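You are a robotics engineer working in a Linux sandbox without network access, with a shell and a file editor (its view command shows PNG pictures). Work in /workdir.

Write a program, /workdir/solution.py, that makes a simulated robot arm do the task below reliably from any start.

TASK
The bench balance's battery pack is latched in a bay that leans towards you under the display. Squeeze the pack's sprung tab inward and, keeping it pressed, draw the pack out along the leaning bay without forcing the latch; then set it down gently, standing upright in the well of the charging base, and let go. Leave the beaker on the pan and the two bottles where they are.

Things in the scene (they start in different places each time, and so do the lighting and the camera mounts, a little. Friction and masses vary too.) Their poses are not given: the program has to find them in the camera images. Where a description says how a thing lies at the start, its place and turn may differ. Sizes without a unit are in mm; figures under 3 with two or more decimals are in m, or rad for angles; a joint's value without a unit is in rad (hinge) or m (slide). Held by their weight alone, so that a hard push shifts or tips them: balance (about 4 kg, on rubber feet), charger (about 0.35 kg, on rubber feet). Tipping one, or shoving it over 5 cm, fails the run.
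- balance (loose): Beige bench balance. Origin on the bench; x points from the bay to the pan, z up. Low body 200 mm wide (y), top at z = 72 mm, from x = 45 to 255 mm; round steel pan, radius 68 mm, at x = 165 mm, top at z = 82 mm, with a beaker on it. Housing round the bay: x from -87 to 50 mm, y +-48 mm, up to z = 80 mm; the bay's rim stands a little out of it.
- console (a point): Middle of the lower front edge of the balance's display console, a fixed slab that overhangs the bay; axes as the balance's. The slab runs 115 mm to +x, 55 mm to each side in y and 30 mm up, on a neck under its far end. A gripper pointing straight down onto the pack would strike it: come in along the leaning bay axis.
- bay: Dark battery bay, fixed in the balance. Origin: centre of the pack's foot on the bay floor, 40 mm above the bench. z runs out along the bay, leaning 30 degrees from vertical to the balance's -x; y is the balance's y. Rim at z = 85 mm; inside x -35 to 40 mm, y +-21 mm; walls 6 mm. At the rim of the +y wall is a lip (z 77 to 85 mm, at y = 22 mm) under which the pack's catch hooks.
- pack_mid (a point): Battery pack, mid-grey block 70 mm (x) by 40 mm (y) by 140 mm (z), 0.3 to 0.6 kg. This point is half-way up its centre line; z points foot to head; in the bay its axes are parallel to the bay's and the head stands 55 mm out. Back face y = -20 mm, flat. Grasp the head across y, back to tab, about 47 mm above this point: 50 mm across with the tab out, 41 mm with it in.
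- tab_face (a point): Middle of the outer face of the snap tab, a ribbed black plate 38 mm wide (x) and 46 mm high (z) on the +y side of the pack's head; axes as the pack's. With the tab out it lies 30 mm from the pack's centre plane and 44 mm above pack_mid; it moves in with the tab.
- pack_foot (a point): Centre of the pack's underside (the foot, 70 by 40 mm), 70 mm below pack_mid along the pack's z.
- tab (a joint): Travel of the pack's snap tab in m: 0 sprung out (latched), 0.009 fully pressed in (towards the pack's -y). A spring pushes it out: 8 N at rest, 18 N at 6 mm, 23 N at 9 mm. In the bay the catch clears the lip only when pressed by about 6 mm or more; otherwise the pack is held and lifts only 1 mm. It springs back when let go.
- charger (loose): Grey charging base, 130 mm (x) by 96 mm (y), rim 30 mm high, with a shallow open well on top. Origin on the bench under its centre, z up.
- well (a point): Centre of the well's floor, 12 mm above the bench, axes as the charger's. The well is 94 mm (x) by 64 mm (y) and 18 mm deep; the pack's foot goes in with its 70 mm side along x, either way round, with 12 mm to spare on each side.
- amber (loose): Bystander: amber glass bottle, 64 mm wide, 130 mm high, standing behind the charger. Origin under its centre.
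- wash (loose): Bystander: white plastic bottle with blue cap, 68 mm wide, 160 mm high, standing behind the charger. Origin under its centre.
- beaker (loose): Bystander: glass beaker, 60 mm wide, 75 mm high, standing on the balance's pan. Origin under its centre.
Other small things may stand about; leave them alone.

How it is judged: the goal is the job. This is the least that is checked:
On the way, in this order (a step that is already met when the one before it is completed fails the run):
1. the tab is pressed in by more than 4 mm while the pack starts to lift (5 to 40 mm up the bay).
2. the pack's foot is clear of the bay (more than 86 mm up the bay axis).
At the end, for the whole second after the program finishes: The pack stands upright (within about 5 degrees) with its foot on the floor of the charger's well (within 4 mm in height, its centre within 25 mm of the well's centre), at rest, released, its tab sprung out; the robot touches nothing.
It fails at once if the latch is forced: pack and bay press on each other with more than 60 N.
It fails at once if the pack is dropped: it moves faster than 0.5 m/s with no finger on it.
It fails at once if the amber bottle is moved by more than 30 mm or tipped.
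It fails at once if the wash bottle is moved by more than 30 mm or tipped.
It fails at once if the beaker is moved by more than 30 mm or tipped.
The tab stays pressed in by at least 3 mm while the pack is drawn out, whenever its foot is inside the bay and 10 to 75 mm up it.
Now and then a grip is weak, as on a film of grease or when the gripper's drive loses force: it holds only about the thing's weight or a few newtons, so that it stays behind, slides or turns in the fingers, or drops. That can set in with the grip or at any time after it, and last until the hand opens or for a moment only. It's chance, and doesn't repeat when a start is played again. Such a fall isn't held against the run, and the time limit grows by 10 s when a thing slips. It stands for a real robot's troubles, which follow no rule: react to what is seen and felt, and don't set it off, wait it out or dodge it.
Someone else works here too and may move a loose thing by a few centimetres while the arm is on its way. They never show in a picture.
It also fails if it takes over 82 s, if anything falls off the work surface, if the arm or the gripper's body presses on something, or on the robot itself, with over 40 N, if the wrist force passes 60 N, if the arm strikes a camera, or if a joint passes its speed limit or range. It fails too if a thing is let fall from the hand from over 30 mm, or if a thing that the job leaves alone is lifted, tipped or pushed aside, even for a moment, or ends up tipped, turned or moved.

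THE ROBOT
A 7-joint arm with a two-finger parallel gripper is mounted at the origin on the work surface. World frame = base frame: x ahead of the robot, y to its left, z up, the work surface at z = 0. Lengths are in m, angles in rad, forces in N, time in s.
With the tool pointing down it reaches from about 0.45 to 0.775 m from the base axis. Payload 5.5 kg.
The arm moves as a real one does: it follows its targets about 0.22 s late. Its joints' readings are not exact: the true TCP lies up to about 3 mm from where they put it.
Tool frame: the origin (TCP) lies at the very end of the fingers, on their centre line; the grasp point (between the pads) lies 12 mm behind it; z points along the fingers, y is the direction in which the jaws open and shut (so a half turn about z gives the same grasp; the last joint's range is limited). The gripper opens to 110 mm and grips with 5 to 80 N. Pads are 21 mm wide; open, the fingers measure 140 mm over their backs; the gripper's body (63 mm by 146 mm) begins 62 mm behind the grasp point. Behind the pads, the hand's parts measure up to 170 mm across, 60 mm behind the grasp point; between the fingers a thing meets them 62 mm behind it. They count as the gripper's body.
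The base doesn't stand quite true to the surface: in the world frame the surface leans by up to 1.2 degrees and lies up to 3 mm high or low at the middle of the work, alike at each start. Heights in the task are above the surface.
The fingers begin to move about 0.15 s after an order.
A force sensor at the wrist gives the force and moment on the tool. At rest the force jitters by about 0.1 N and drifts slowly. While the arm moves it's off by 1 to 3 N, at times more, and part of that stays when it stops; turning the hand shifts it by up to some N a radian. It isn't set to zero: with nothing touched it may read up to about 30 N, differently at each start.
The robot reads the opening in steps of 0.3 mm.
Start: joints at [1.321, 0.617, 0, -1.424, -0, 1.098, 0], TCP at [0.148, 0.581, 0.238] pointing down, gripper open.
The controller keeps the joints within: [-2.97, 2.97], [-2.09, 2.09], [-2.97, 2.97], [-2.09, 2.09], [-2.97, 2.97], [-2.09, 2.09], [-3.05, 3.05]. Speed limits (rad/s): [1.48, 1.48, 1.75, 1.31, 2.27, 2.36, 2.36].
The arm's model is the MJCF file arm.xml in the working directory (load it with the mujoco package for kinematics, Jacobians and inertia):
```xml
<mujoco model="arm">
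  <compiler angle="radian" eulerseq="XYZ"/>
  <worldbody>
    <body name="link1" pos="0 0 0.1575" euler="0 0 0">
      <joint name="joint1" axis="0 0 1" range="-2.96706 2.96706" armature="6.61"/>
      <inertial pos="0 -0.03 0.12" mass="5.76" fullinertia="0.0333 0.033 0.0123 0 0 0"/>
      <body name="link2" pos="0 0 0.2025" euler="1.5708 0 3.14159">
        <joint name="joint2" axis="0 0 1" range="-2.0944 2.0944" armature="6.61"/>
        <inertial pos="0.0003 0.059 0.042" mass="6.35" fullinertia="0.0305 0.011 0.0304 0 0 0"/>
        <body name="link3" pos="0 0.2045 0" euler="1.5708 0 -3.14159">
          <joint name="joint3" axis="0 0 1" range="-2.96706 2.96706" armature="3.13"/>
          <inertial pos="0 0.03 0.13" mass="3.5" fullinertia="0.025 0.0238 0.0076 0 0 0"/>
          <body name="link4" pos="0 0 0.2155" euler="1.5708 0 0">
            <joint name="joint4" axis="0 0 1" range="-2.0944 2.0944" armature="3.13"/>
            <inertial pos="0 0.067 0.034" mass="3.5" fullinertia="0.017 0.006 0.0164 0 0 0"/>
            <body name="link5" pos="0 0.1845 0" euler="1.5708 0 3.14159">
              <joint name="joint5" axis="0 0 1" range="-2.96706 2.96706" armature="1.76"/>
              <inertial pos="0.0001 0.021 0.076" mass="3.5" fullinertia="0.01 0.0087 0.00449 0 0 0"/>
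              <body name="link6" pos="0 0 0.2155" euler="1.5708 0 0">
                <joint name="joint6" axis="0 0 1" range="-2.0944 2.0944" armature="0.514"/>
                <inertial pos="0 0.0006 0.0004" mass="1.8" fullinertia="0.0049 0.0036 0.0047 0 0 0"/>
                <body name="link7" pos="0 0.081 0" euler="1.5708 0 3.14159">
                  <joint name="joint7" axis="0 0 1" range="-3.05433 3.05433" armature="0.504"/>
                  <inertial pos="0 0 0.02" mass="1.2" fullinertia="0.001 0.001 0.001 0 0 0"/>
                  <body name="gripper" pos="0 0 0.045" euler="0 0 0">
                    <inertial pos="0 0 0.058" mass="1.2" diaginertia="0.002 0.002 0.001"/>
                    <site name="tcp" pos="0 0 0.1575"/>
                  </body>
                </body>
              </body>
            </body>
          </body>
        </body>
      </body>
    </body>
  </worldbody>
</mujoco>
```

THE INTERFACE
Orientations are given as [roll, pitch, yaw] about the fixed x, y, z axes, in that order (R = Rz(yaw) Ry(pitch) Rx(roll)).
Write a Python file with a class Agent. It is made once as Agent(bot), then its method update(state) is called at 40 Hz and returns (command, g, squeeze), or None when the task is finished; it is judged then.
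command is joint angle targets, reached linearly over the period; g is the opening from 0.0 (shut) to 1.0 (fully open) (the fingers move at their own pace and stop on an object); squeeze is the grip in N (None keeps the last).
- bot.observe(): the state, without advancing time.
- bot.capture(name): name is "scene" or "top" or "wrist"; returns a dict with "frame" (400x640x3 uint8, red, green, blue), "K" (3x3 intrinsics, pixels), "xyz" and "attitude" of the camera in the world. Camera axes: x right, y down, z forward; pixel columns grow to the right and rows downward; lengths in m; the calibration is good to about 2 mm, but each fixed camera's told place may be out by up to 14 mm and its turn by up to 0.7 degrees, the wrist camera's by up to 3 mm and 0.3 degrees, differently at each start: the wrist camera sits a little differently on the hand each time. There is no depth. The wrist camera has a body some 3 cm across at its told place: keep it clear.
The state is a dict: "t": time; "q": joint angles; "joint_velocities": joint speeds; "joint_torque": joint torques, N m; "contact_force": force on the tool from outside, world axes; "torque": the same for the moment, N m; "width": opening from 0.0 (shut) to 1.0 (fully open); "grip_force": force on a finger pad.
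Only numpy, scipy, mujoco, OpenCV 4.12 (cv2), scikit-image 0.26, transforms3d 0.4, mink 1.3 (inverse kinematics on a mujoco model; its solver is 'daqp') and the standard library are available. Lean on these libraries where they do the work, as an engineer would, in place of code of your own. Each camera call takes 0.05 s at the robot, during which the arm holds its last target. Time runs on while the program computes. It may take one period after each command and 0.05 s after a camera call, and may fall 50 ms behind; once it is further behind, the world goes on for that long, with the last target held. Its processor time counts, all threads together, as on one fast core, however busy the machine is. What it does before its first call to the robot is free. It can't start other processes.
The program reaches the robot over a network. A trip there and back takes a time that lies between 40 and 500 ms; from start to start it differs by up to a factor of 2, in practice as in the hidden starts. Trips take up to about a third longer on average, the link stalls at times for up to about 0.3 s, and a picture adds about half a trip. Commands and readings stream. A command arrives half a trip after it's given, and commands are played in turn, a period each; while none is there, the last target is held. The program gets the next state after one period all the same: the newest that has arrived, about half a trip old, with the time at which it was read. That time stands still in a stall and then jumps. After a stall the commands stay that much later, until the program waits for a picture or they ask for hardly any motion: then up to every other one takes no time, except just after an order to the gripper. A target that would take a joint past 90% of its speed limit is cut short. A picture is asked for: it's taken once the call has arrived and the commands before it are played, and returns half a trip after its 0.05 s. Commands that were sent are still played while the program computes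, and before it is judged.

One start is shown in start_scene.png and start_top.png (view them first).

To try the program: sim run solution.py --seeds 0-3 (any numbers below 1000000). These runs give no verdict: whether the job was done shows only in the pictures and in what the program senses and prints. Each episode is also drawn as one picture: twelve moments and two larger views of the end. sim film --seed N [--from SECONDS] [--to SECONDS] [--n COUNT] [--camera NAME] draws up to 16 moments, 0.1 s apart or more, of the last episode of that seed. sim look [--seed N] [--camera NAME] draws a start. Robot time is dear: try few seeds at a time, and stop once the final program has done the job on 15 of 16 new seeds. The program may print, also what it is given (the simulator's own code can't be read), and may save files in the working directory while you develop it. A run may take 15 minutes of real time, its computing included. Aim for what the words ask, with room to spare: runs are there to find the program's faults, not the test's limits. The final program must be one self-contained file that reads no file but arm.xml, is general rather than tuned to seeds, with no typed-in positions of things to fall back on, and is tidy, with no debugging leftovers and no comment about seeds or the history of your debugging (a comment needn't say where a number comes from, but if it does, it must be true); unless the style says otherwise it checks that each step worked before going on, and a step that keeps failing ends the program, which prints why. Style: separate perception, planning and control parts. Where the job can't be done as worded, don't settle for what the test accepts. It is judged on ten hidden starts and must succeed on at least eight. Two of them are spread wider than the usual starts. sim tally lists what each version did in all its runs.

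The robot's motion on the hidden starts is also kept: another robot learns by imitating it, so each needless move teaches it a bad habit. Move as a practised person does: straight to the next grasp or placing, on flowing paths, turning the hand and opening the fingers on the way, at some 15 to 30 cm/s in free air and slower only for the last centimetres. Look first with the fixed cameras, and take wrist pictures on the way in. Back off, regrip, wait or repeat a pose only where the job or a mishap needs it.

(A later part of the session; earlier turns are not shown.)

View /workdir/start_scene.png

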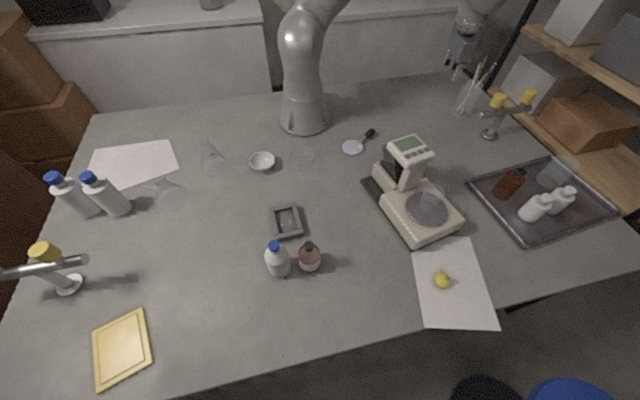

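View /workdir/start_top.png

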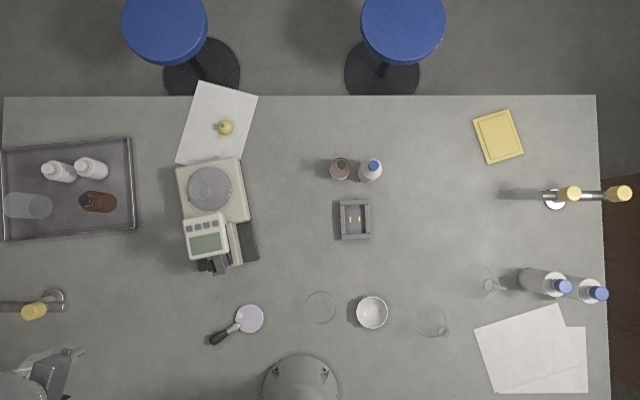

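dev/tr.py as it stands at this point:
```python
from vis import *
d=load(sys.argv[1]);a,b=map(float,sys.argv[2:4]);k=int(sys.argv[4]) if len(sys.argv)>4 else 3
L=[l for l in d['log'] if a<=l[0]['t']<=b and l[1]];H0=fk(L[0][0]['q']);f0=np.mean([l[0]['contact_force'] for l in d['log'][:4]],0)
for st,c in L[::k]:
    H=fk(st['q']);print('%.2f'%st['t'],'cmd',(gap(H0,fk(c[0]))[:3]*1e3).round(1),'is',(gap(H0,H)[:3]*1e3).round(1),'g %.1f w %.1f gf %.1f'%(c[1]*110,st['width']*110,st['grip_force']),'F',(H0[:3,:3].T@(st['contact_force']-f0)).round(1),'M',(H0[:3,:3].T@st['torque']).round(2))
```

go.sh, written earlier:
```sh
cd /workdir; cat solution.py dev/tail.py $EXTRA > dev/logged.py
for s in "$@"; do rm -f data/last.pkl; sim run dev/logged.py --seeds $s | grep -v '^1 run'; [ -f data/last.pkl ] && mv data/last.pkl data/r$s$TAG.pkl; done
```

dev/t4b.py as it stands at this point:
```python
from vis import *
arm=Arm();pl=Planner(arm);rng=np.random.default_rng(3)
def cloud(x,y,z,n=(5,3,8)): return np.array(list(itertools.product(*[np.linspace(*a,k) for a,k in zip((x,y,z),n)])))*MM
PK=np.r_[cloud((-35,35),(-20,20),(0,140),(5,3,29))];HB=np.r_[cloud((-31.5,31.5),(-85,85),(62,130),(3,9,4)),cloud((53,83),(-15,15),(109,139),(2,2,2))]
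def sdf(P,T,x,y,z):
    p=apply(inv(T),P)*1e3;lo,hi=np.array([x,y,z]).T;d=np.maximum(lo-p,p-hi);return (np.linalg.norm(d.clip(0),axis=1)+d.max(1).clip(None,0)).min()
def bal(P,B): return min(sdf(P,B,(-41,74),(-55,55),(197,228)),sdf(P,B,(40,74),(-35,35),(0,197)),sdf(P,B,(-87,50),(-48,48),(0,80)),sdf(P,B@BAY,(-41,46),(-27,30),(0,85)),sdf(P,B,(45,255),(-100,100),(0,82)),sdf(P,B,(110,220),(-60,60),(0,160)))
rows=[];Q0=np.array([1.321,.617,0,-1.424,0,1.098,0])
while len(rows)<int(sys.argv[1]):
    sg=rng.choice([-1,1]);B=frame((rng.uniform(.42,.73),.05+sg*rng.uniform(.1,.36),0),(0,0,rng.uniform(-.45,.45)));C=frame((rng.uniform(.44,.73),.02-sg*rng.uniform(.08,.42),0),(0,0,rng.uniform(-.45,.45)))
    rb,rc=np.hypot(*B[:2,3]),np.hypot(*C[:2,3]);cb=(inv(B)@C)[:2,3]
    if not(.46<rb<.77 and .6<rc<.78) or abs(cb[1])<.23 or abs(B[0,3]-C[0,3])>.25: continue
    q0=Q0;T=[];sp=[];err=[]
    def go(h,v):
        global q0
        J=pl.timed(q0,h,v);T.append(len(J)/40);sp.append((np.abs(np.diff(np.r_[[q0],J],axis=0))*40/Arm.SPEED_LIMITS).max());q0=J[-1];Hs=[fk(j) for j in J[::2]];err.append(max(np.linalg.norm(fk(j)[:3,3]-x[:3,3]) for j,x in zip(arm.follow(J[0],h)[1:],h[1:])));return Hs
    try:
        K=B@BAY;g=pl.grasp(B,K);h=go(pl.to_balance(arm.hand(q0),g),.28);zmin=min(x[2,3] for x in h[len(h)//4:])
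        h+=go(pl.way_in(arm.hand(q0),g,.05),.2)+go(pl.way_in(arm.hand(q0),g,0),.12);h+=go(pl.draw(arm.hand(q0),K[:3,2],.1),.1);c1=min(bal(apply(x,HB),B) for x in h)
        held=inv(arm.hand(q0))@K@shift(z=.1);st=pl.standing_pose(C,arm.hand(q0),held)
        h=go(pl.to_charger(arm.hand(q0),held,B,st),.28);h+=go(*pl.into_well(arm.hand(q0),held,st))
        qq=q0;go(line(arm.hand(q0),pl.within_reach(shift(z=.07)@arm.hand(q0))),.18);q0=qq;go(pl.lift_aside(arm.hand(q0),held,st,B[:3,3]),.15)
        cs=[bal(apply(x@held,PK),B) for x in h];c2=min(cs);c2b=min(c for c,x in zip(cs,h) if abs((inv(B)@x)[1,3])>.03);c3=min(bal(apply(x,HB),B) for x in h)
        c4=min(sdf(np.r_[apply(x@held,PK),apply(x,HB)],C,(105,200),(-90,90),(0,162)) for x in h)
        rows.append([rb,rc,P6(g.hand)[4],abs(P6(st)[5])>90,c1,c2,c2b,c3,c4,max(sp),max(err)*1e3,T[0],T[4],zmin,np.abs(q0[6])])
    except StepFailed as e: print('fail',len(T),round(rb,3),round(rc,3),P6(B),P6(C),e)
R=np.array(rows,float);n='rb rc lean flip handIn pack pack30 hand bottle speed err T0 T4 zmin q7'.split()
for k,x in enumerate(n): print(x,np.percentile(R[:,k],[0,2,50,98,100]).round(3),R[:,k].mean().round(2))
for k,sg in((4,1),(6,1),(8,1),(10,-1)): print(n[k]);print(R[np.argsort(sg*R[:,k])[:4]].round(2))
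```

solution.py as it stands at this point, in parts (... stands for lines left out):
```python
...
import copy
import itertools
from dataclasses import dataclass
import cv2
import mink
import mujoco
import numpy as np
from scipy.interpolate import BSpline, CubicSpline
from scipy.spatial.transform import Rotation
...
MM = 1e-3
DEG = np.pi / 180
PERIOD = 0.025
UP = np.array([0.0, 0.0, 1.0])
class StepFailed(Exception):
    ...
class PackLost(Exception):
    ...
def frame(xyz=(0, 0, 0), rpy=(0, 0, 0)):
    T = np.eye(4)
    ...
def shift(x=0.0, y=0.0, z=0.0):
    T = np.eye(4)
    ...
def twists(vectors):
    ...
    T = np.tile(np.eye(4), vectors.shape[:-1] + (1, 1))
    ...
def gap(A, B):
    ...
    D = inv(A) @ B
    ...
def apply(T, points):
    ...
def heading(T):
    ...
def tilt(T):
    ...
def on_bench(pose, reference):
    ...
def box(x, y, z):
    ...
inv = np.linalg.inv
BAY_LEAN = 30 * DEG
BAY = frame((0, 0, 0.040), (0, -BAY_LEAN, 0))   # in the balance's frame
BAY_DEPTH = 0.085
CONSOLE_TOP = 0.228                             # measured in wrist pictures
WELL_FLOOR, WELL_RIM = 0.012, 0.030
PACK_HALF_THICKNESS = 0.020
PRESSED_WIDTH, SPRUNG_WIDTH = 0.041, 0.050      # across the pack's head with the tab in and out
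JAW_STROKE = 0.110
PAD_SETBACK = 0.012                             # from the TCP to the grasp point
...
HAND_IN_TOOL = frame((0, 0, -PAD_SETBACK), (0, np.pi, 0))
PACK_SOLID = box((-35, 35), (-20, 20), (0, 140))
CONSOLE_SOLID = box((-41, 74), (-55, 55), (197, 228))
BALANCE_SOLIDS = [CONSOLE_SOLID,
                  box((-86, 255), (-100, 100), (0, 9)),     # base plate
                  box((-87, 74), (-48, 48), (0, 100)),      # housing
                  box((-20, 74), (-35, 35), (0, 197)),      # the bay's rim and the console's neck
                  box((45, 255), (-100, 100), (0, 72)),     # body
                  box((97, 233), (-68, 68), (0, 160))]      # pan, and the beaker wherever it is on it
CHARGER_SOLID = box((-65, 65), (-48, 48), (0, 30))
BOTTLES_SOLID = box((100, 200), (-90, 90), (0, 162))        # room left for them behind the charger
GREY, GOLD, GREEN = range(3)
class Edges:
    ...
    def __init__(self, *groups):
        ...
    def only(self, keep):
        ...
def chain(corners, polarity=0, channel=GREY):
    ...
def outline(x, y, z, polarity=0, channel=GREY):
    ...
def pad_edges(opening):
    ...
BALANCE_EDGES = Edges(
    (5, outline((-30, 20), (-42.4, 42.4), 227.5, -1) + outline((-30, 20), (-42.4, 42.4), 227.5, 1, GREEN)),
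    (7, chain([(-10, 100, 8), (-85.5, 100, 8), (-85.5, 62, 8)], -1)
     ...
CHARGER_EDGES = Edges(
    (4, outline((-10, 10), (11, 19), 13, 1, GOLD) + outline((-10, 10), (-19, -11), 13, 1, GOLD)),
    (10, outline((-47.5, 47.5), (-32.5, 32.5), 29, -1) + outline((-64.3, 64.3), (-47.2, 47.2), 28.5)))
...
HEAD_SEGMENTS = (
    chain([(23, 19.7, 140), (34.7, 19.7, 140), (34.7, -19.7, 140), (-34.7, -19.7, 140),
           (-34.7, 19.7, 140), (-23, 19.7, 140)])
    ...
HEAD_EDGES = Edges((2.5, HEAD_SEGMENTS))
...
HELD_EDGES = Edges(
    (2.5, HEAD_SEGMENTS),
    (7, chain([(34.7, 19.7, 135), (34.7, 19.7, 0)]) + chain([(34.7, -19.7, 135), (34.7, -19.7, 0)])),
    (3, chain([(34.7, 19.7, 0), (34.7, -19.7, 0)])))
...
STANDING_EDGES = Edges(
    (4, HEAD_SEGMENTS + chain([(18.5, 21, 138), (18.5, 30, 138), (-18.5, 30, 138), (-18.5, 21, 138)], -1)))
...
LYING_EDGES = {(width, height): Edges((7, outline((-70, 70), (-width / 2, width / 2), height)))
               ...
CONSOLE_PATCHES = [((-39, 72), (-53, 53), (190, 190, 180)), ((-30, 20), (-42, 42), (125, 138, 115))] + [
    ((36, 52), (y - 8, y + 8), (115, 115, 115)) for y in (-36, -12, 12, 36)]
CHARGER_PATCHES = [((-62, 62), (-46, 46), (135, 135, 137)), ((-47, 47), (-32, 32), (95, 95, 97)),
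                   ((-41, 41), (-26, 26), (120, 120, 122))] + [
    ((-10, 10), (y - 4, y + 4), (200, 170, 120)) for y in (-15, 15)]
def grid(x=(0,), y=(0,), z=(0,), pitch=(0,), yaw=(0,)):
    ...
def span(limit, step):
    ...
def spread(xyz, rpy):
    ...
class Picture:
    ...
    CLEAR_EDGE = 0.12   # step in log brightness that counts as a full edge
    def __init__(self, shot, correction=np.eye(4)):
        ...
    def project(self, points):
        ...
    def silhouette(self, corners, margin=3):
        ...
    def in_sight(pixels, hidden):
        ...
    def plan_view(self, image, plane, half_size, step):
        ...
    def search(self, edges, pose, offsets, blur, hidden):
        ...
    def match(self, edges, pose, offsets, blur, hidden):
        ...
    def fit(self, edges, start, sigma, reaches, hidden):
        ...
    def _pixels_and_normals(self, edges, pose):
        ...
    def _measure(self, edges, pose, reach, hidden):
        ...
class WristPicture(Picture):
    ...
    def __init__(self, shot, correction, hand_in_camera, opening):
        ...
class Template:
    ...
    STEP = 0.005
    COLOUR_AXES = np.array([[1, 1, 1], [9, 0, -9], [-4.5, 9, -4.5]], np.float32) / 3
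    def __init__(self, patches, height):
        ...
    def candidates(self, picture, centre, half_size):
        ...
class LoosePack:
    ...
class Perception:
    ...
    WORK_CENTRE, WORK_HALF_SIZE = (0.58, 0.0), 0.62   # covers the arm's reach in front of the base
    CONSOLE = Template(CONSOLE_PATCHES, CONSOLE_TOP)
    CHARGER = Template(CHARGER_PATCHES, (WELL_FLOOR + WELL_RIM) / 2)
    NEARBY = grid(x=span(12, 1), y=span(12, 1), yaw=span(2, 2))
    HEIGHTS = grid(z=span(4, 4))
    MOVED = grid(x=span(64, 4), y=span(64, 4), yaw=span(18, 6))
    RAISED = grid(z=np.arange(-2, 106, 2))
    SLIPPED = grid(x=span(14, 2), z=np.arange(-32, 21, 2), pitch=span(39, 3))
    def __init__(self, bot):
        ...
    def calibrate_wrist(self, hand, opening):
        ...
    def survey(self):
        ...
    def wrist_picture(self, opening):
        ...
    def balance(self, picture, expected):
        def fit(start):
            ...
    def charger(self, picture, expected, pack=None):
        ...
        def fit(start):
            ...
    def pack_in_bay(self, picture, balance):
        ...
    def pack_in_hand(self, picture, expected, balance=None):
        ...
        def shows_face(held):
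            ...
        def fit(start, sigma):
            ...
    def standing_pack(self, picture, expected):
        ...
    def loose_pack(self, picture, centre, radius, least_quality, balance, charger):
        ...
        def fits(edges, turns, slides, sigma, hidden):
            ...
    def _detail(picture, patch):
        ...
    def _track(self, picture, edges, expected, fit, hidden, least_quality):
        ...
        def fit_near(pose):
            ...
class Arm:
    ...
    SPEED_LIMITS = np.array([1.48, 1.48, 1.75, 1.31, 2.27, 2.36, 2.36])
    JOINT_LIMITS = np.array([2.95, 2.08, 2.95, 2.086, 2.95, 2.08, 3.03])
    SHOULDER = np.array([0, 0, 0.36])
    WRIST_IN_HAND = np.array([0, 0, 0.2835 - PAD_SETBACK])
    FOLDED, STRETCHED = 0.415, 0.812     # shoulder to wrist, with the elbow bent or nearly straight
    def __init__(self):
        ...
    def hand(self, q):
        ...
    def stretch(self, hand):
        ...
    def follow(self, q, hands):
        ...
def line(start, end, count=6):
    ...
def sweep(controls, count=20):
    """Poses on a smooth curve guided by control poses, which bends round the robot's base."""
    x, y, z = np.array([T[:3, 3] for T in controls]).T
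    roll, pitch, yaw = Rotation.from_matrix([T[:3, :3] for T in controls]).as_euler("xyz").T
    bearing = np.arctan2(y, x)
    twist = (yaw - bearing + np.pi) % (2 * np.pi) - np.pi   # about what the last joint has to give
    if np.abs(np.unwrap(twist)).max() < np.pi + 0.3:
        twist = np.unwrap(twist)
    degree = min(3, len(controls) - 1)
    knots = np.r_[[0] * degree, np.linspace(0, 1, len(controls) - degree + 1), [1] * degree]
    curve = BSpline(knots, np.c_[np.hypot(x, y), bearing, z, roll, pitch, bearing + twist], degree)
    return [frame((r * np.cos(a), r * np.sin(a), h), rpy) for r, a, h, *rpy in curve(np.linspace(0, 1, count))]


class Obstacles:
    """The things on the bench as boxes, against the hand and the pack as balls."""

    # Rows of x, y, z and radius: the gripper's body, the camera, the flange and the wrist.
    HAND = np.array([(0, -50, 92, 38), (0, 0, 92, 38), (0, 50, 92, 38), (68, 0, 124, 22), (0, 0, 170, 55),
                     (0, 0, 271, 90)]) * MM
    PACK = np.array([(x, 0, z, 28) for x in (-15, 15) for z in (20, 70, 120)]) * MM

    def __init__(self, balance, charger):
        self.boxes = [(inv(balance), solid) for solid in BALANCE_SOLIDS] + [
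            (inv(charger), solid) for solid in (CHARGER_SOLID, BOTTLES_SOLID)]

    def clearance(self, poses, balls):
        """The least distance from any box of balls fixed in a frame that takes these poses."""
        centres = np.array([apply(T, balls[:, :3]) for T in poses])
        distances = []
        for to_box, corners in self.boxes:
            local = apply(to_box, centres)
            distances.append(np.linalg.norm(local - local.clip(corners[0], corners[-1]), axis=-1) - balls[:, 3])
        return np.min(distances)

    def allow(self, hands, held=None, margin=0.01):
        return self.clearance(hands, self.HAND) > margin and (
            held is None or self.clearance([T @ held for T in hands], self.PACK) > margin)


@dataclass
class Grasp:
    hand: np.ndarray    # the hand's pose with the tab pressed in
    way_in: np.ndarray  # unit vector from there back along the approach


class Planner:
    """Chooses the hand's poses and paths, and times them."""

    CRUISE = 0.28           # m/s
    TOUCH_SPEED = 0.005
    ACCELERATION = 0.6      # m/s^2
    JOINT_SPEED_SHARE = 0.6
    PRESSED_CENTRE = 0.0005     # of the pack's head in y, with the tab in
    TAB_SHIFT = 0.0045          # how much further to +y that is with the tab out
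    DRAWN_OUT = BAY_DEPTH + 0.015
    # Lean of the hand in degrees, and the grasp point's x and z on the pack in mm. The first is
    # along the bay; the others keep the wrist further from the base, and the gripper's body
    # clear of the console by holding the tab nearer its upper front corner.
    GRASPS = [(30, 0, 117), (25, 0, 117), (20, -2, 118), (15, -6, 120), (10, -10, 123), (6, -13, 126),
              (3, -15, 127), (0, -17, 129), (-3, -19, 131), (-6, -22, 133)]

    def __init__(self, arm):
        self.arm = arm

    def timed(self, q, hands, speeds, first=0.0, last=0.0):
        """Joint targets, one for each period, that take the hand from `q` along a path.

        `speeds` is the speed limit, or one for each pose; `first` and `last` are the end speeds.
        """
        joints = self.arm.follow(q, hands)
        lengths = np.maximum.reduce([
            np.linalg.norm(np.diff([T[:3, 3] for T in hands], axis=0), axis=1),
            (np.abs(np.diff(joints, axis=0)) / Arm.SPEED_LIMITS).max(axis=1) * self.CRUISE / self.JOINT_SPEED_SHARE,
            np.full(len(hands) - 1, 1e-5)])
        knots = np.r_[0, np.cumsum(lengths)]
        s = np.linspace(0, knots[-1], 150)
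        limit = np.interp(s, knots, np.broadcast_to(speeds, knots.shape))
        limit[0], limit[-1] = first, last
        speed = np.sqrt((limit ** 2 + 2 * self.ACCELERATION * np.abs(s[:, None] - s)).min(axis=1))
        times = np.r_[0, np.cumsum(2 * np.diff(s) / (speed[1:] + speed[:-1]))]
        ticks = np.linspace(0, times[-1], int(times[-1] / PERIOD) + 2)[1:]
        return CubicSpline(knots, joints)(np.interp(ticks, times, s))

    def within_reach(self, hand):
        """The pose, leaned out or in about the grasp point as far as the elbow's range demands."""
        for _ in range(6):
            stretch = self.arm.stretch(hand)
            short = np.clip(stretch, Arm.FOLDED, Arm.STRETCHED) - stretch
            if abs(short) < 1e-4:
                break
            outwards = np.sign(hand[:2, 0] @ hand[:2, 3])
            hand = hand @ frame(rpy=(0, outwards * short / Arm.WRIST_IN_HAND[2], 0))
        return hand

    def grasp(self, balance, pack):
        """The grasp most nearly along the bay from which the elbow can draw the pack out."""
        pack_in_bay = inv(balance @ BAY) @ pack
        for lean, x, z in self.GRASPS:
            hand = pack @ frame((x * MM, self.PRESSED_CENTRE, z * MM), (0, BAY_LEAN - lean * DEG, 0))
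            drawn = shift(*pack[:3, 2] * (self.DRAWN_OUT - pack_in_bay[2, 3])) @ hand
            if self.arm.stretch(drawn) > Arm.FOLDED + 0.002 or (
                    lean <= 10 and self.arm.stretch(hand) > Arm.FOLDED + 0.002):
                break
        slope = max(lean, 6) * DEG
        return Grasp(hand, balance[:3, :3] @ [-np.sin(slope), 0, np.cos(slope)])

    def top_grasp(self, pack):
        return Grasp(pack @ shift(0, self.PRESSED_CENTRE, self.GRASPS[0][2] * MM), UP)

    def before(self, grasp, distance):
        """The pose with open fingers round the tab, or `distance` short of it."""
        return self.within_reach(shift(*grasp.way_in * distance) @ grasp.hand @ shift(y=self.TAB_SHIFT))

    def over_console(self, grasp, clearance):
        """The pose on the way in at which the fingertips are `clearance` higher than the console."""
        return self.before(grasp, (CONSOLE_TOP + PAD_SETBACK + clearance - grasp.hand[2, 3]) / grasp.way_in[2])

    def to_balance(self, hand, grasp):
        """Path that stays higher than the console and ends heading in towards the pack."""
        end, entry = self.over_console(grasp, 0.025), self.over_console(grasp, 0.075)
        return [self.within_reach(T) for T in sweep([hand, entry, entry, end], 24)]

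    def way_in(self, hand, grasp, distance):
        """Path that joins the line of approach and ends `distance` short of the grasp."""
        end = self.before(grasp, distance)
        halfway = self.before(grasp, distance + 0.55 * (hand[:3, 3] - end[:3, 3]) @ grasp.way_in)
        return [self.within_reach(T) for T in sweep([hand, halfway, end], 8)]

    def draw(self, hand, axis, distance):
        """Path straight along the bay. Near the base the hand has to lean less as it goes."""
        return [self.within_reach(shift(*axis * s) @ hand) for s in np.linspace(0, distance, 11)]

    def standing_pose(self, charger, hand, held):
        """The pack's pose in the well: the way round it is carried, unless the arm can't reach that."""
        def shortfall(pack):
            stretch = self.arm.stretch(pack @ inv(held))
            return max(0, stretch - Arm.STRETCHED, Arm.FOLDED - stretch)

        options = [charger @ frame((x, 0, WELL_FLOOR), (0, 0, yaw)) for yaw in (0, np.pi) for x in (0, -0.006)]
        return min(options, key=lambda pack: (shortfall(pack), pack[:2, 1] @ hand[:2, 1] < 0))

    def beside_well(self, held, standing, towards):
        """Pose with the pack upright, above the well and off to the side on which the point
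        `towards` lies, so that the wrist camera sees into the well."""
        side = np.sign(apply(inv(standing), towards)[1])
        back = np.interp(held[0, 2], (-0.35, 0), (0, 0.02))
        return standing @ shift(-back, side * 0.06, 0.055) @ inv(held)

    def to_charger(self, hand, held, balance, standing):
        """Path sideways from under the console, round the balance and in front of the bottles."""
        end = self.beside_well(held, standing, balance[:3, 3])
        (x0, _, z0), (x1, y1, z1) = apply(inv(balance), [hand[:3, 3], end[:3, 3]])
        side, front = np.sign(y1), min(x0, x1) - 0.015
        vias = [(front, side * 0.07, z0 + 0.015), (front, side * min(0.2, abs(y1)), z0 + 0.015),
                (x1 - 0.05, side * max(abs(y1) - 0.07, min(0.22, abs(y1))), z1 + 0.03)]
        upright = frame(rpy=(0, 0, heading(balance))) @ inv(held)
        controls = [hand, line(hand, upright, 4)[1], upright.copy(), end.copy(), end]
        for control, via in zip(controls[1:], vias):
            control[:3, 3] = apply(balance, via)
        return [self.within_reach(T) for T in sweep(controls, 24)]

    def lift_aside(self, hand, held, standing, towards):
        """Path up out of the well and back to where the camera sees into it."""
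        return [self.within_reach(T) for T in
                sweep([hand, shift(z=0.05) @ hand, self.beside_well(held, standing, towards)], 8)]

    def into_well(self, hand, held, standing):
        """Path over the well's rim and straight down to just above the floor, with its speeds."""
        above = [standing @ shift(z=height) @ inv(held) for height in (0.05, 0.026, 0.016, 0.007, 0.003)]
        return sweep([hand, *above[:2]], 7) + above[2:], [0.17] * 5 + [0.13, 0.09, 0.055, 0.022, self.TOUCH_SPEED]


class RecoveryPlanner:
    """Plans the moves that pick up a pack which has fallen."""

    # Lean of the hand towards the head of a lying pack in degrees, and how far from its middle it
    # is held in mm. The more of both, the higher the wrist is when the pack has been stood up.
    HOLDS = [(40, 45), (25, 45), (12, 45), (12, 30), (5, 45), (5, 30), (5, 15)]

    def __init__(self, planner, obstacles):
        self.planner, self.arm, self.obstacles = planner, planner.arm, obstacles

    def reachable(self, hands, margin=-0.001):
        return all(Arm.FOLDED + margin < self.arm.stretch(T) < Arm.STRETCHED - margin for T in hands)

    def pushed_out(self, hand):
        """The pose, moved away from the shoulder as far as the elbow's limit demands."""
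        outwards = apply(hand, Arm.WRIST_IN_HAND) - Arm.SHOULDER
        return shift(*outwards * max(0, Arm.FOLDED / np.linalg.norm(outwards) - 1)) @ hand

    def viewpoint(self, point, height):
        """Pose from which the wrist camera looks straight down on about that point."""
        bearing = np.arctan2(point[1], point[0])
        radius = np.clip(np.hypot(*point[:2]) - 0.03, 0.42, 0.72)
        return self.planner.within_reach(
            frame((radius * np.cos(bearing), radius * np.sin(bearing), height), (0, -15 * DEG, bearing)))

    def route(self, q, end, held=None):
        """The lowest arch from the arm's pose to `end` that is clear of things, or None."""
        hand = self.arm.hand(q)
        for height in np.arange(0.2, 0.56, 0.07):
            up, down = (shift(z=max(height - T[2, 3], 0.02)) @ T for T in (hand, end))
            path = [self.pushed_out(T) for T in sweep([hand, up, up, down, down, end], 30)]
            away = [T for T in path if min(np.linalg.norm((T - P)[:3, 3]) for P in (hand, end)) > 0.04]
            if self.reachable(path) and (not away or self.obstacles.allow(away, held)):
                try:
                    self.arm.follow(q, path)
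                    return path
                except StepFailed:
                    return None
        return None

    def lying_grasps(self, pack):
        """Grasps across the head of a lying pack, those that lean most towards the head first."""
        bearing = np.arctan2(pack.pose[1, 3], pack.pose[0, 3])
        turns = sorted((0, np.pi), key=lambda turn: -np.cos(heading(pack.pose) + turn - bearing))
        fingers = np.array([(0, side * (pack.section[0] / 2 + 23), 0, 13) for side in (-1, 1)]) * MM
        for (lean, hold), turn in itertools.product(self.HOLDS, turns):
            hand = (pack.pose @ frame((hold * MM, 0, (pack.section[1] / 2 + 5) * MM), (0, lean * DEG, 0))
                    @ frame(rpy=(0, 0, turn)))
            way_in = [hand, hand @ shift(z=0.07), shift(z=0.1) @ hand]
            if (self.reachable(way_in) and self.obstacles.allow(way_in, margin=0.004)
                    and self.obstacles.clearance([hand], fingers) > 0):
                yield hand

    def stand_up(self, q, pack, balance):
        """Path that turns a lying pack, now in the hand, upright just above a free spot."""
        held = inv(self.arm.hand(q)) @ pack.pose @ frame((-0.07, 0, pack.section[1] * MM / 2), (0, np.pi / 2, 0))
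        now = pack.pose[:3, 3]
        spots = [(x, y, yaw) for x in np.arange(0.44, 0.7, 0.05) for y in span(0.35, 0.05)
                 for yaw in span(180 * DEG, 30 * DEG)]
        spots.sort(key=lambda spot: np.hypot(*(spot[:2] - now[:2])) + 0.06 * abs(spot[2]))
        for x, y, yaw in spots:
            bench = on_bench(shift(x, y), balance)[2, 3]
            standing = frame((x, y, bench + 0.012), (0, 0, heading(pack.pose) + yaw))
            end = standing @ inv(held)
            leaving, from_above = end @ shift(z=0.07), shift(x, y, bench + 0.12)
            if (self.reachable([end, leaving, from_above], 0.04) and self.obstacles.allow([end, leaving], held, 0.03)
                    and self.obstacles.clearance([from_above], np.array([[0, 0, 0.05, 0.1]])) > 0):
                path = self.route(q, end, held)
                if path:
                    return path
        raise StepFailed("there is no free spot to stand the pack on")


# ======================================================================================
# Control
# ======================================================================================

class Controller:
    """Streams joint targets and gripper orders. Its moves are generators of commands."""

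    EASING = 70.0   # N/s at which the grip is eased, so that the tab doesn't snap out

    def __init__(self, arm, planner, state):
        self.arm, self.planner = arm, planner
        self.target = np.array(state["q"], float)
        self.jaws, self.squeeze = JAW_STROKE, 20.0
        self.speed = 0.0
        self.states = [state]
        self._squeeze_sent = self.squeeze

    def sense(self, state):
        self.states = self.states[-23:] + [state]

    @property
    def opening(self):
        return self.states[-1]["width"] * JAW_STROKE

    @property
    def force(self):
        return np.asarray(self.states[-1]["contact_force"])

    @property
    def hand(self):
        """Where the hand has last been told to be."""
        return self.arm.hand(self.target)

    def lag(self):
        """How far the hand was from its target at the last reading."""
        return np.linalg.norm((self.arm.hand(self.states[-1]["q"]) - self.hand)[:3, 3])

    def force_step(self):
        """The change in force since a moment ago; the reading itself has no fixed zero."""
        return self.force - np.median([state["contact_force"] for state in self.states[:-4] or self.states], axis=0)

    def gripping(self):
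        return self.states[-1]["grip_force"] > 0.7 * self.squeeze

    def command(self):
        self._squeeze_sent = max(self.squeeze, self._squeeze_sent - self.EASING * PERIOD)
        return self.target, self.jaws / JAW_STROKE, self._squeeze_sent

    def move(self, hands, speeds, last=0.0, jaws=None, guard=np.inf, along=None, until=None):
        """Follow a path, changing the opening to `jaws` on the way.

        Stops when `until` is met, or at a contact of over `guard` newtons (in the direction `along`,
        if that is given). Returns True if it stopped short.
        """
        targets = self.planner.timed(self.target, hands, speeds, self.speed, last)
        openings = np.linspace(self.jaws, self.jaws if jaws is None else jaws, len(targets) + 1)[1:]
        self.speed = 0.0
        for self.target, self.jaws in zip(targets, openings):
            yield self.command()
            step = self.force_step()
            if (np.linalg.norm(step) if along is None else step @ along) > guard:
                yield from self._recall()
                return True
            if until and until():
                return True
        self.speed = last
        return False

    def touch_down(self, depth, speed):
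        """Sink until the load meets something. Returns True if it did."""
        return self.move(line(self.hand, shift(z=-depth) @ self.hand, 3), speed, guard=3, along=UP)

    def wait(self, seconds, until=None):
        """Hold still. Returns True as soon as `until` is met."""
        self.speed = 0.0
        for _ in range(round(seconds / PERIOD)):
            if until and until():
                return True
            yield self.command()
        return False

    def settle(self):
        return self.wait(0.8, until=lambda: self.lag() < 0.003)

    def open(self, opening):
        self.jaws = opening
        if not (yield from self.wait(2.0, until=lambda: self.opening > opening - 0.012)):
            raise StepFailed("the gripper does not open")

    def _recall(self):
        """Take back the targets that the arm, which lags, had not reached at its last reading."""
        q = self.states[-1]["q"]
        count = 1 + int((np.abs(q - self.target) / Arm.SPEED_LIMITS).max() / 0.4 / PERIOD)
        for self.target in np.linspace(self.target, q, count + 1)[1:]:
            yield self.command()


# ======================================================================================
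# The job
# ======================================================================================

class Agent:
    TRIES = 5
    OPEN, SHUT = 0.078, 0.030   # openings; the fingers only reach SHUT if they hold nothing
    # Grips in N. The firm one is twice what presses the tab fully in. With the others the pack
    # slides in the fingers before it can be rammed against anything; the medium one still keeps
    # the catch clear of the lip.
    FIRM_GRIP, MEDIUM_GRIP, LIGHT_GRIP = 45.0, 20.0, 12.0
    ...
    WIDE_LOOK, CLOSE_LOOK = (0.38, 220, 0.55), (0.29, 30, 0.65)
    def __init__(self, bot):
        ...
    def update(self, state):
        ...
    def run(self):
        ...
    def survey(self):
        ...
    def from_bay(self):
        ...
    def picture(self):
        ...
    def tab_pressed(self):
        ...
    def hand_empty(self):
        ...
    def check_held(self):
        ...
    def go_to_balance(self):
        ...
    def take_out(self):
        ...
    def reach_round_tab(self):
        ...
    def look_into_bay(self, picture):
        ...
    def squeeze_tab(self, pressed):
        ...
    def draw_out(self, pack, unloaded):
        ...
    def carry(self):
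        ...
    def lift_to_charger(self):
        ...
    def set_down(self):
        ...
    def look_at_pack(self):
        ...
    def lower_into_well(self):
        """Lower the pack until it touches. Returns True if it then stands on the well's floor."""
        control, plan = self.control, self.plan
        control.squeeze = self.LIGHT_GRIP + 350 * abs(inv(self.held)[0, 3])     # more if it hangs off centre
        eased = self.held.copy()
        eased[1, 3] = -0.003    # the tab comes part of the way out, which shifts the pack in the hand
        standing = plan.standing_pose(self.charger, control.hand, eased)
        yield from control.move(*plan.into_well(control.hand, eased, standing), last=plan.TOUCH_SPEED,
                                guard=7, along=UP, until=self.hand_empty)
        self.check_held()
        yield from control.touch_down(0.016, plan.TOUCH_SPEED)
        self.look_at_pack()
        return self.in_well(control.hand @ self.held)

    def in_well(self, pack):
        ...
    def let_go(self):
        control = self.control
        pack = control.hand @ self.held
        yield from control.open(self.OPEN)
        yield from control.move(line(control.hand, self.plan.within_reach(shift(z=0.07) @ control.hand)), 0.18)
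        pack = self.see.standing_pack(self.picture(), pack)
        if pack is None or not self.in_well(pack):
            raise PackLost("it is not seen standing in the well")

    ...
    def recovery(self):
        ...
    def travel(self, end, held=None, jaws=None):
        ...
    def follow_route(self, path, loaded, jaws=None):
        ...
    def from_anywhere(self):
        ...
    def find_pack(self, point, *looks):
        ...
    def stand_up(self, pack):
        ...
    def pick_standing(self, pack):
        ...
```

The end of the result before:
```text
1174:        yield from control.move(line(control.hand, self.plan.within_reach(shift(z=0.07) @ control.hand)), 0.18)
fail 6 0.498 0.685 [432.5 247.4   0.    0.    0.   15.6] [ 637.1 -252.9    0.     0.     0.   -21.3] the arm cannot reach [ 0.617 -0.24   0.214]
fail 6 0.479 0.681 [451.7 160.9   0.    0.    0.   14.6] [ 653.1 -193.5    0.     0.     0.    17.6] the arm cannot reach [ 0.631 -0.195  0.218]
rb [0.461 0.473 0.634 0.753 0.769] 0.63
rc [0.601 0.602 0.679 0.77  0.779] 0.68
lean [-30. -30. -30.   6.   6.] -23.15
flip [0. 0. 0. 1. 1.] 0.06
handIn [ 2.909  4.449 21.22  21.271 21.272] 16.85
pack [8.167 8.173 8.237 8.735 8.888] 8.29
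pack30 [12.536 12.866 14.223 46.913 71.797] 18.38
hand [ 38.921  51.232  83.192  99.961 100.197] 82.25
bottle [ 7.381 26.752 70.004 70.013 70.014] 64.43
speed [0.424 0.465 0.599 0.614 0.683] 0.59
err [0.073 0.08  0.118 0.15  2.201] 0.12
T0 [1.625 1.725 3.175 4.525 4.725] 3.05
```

```bash
cd /workdir && python - <<'E'
s=open('solution.py').read()
s=s.replace("control.move(line(control.hand, self.plan.within_reach(shift(z=0.07) @ control.hand)), 0.18)","control.move(self.plan.off_pack(control.hand, self.held), 0.18)")
old='''        return sweep([hand, *above[:2]], 7) + above[2:], [0.17] * 5 + [0.13, 0.09, 0.055, 0.022, self.TOUCH_SPEED]
'''
s=s.replace(old,old+'''
    def off_pack(self, hand, held):
        """Path up off the standing pack. A leaning hand straightens a little, which spares the wrist's range."""
        return line(hand, self.within_reach(shift(z=0.07) @ hand @ frame(rpy=(0, held[0, 2] / 4, 0))))
''')
open('solution.py','w').write(s)
t=open('dev/t4b.py').read()
t=t.replace("line(arm.hand(q0),pl.within_reach(shift(z=.07)@arm.hand(q0)))","pl.off_pack(arm.hand(q0),held)")
open('dev/t4b.py','w').write(t)
E
python dev/t4b.py 500 | head -12;  awk 'length>120{print FNR}' solution.py; sim run solution.py --seeds 101,104-106
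```

```text
rb [0.461 0.473 0.632 0.753 0.769] 0.62
rc [0.601 0.602 0.679 0.77  0.779] 0.68
lean [-30. -30. -30.   6.   6.] -23.02
flip [0. 0. 0. 1. 1.] 0.06
handIn [ 2.909  4.448 21.22  21.271 21.272] 16.79
pack [8.167 8.173 8.238 8.735 8.888] 8.29
pack30 [12.536 12.866 14.223 46.913 71.797] 18.38
hand [ 38.921  51.232  83.102  99.961 100.197] 82.11
bottle [ 7.381 26.517 70.004 70.013 70.014] 64.24
speed [0.424 0.465 0.599 0.614 0.683] 0.59
err [0.073 0.08  0.117 0.151 2.201] 0.12
T0 [1.625 1.725 3.162 4.525 4.725] 3.05
seed 101: ran (15.96 s, 0.24 s of it while the program computed)
  peaks (forces smoothed over 0.04 s; joint_speed as a share of its limit): {'wrist_N': 9.49, 'joint_speed': 0.6}
  printed:
    The pack stands in the charger's well.
seed 104: ran (15.18 s, 0.21 s of it while the program computed)
  peaks (forces smoothed over 0.04 s; joint_speed as a share of its limit): {'wrist_N': 25.23, 'joint_speed': 0.59}
  printed:
    The pack stands in the charger's well.
seed 105: ran (15.71 s, 0.28 s of it while the program computed)
  peaks (forces smoothed over 0.04 s; joint_speed as a share of its limit): {'wrist_N': 25.79, 'joint_speed': 0.59}
  printed:
    The pack stands in the charger's well.
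seed 106: ran (19.04 s, 0.3 s of it while the program computed)
  peaks (forces smoothed over 0.04 s; joint_speed as a share of its limit): {'wrist_N': 14.3, 'joint_speed': 0.54}
  printed:
    The pack stands in the charger's well.
seed 101 drawn, picture: /workdir/pics/film_49_101.png
seed 104 drawn, picture: /workdir/pics/film_49_104.png
seed 105 drawn, picture: /workdir/pics/film_49_105.png
seed 106 drawn, picture: /workdir/pics/film_49_106.png
4 run
```

```bash
cd /workdir && python - <<'E'
s=open('solution.py').read()
old="""        yield from control.touch_down(0.016, plan.TOUCH_SPEED)
"""
assert old in s
s=s.replace(old,"""        control.squeeze -= self.LIGHT_GRIP - self.TOUCH_GRIP
"""+old)
s=s.replace("FIRM_GRIP, MEDIUM_GRIP, LIGHT_GRIP = 45.0, 20.0, 12.0","FIRM_GRIP, MEDIUM_GRIP, LIGHT_GRIP, TOUCH_GRIP = 45.0, 20.0, 12.0, 7.0")
s=s.replace("    # the catch clear of the lip.\n","    # the catch clear of the lip, and the last is only for the last millimetres above the well's floor.\n")
open('solution.py','w').write(s)
E
bash dev/go.sh 104; python dev/tr.py 104 10.3 13.6 3
```

```text
seed 104: ran (15.18 s, 0.21 s of it while the program computed)
  peaks (forces smoothed over 0.04 s; joint_speed as a share of its limit): {'wrist_N': 14.55, 'joint_speed': 0.59}
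  printed:
    0.0 survey [array([467.1, 388.4,   0. ,  -0. ,   0. , -14.7]), array([ 463.7, -208.8,   -0. ,    0. ,    0. ,   -3.6])] [0.84, 0.85, 0.07, 0.86, 0.0, 0.95, 0.93, 0.96, 0.23, 0.18]
    2.2 balance [482.9 383.3  -5.3  -0.8  -0.5 -14.8] [1.0, 1.0, 0.99]
    2.2 pack_in_bay [-0.1 -0.6 -2.1  0.1 -0.   0. ] [0.8]
    3.1 balance [483.  383.4  -5.5  -0.8  -0.6 -14.8] [0.96, 0.97, 0.96]
    3.1 pack_in_bay [-0.4 -0.1 -1.9  0.  -0.3 -0. ] [0.89]
    6.3 pack_in_hand [ -0.2   0.4 117.5  -0.1  -0.3  -0. ] [0.8]
    9.0 pack_in_hand [  0.2   0.4 117.6  -0.1  -0.2  -0.1] [0.84]
    9.0 charger [ 474.9 -216.4   -1.3   -0.9   -0.5   -3.3] [0.8, 0.56, 0.51, 0.8, 0.79, 0.51]
    12.3 pack_in_hand [  0.3   4.8 117.5  -0.1  -0.2  -0.2] [0.95]
    13.6 standing_pack [ 473.8 -217.4    8.4   -0.4   -0.    -3.5] [0.9]
    The pack stands in the charger's well.
seed 104 drawn, picture: /workdir/pics/film_50_104.png
10.30 cmd [  1.5  -3.6 -20.9] is [0. 0. 0.] g 30.0 w 47.3 gf 12.0 F [ 0.3 -1.1 -3.6] M [ 0.02 -0.06 -0.07]
10.37 cmd [  1.5  -3.6 -22.6] is [ 0.7 -1.7 -5.3] g 30.0 w 47.3 gf 12.0 F [ 1.1 -0.7 -3.8] M [ 0.06 -0.04 -0.08]
10.44 cmd [  1.5  -3.6 -23.9] is [  1.   -2.7 -10.3] g 30.0 w 47.3 gf 12.0 F [ 0.2 -0.5 -4.5] M [ 0.08 -0.03 -0.07]
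10.53 cmd [  1.5  -3.6 -24.8] is [  1.2  -3.2 -15.2] g 30.0 w 47.3 gf 12.0 F [-0.1  0.1 -3.9] M [ 0.09 -0.03 -0.06]
10.58 cmd [  1.5  -3.6 -25.5] is [  1.3  -3.3 -17.3] g 30.0 w 47.3 gf 12.0 F [ 0.2  0.3 -4.4] M [ 0.1  -0.03 -0.07]
10.68 cmd [  1.5  -3.6 -26. ] is [  1.3  -3.5 -20.3] g 30.0 w 47.3 gf 12.0 F [ 0.1  0.2 -4.1] M [ 0.1  -0.03 -0.06]
10.75 cmd [  1.5  -3.6 -26.4] is [  1.3  -3.5 -22.2] g 30.0 w 47.3 gf 12.0 F [-0.4 -0.1 -4. ] M [ 0.1  -0.03 -0.07]
10.82 cmd [  1.5  -3.6 -26.7] is [  1.4  -3.6 -23.4] g 30.0 w 47.3 gf 12.0 F [-0.2  0.1 -4.1] M [ 0.1  -0.02 -0.07]
10.90 cmd [  1.5  -3.6 -27.1] is [  1.4  -3.6 -24.6] g 30.0 w 49.6 gf 8.4 F [-0.3 -0.4 -4.3] M [-0.05  0.   -0.07]
10.97 cmd [  1.5  -3.6 -27.5] is [  1.4  -3.6 -25.2] g 30.0 w 49.6 gf 7.1 F [ 0.1  0.1 -3.7] M [ 0.11 -0.01 -0.07]
11.05 cmd [  1.5  -3.6 -27.9] is [  1.4  -3.6 -25.9] g 30.0 w 49.6 gf 7.1 F [-0.3  0.3 -3.9] M [ 0.1  -0.02 -0.06]
11.12 cmd [  1.5  -3.6 -28.2] is [  1.4  -3.6 -26.4] g 30.0 w 49.6 gf 7.1 F [-0.1  0.3 -4.1] M [ 0.11 -0.01 -0.07]
11.19 cmd [  1.5  -3.6 -28.6] is [  1.4  -3.6 -26.8] g 30.0 w 49.6 gf 7.1 F [-0.4  0.2 -4.2] M [ 0.09 -0.01 -0.06]
11.28 cmd [  1.5  -3.6 -29. ] is [  1.4  -3.6 -27.2] g 30.0 w 49.6 gf 7.1 F [-0.1  0.1 -4. ] M [ 0.11 -0.02 -0.06]
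11.35 cmd [  1.5  -3.6 -29.4] is [  1.4  -3.5 -27.6] g 30.0 w 49.6 gf 7.1 F [-0.2  0.  -4.1] M [ 0.09 -0.01 -0.07]
11.41 cmd [  1.4  -3.6 -29.7] is [  1.4  -3.5 -27.9] g 30.0 w 49.6 gf 7.1 F [-0.4  0.1 -4. ] M [ 0.11 -0.02 -0.06]
11.49 cmd [  1.4  -3.5 -30.1] is [  1.4  -3.5 -28.3] g 30.0 w 49.6 gf 7.1 F [-0.3  0.2 -3.9] M [ 0.1  -0.02 -0.07]
11.58 cmd [  1.4  -3.5 -30.5] is [  1.4  -3.5 -28.8] g 30.0 w 49.6 gf 7.1 F [-0.2  0.3 -3.9] M [ 0.1  -0.02 -0.06]
11.65 cmd [  1.4  -3.5 -30.9] is [  1.4  -3.5 -29.1] g 30.0 w 49.6 gf 7.1 F [-0.3  0.4 -3.9] M [ 0.1  -0.02 -0.06]
11.73 cmd [  1.4  -3.5 -31.2] is [  1.3  -3.5 -29.5] g 30.0 w 49.6 gf 7.1 F [-0.3  0.4 -3.9] M [ 0.11 -0.03 -0.06]
11.78 cmd [  1.4  -3.5 -31.6] is [  1.3  -3.5 -29.8] g 30.0 w 49.6 gf 7.1 F [-0.5  0.5 -3.9] M [ 0.11 -0.03 -0.06]
11.88 cmd [  1.4  -3.5 -32. ] is [  1.3  -3.5 -30.3] g 30.0 w 49.6 gf 7.1 F [-0.6  0.4 -3.8] M [ 0.11 -0.03 -0.06]
11.95 cmd [  1.4  -3.5 -32.4] is [  1.3  -3.5 -30.6] g 30.0 w 49.6 gf 7.1 F [-0.6  0.6 -3.7] M [ 0.1  -0.03 -0.06]
12.03 cmd [  1.4  -3.5 -32.7] is [  1.3  -3.5 -31. ] g 30.0 w 49.6 gf 7.1 F [-0.9  0.1 -3.8] M [ 0.1  -0.02 -0.05]
12.09 cmd [  1.4  -3.5 -33.1] is [  1.3  -3.5 -31.3] g 30.0 w 49.6 gf 7.1 F [-0.6  0.1 -4. ] M [ 0.11 -0.02 -0.06]
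12.18 cmd [  1.4  -3.5 -33.5] is [  1.3  -3.5 -31.7] g 30.0 w 49.6 gf 7.1 F [-0.4  0.3 -4. ] M [ 0.1  -0.03 -0.06]
12.25 cmd [  1.4  -3.5 -33.8] is [  1.3  -3.5 -32.1] g 30.0 w 49.6 gf 7.1 F [-0.1  0.2 -4.2] M [ 0.1  -0.02 -0.06]
12.32 cmd [  1.3  -3.5 -32.5] is [  1.3  -3.5 -32.5] g 30.0 w 49.6 gf 7.1 F [-1.5 -0.8  2.5] M [-0.04  0.22 -0.08]
12.63 cmd [  1.3  -3.5 -32.5] is [  1.4  -3.4 -33. ] g 78.0 w 49.6 gf 7.1 F [-0.8  0.8  0.9] M [ 0.37  0.06 -0.05]
12.71 cmd [  1.3  -3.5 -32.5] is [  1.3  -3.4 -32.9] g 78.0 w 49.6 gf 7.1 F [-0.2  0.3 -3.9] M [ 0.11 -0.02 -0.07]
12.79 cmd [  1.3  -3.5 -32.5] is [  1.2  -3.4 -32.7] g 78.0 w 49.6 gf 7.1 F [-0.1  0.3 -3.7] M [ 0.11 -0.02 -0.07]
12.84 cmd [  1.3  -3.5 -32.5] is [  1.2  -3.4 -32.7] g 78.0 w 50.1 gf 0.0 F [-0.6  0.5 -0.4] M [ 0.1   0.01 -0.06]
12.94 cmd [  1.3  -3.5 -31.7] is [  1.3  -3.5 -32.5] g 78.0 w 72.1 gf 0.0 F [-0.   0.2  0. ] M [ 0.08 -0.03 -0.06]
13.01 cmd [  1.3  -3.5 -27.9] is [  1.3  -3.5 -32.5] g 78.0 w 76.6 gf 0.0 F [0.  0.1 0. ] M [ 0.07 -0.04 -0.06]
13.08 cmd [  1.4  -3.7 -20.8] is [  1.3  -3.5 -32.5] g 78.0 w 77.8 gf 0.0 F [0.1 0.2 0.1] M [ 0.08 -0.04 -0.06]
13.17 cmd [  1.5  -3.9 -10.5] is [  1.3  -3.5 -32.4] g 78.0 w 78.0 gf 0.0 F [ 0.   0.1 -0.3] M [ 0.07 -0.04 -0.07]
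13.22 cmd [ 1.7 -4.1  2.5] is [  1.3  -3.5 -31.9] g 78.0 w 78.0 gf 0.0 F [ 0.2  0.3 -0.6] M [ 0.08 -0.03 -0.06]
13.32 cmd [ 1.8 -4.3 15.6] is [  1.3  -3.5 -29.1] g 78.0 w 78.0 gf 0.0 F [-0.1 -0.2 -1. ] M [ 0.08 -0.02 -0.06]
13.37 cmd [ 1.9 -4.5 25.9] is [  1.3  -3.5 -26. ] g 78.0 w 78.0 gf 0.0 F [-0.4 -0.3 -1.2] M [ 0.07 -0.03 -0.06]
13.47 cmd [ 2.  -4.6 33. ] is [  1.5  -3.7 -16.1] g 78.0 w 78.0 gf 0.0 F [ 0.  -0.2 -1.3] M [ 0.08 -0.03 -0.06]
13.54 cmd [ 2.1 -4.7 36.8] is [ 1.7 -3.9 -5.8] g 78.0 w 78.0 gf 0.0 F [-0.   0.4 -0.5] M [ 0.08 -0.04 -0.06]
```

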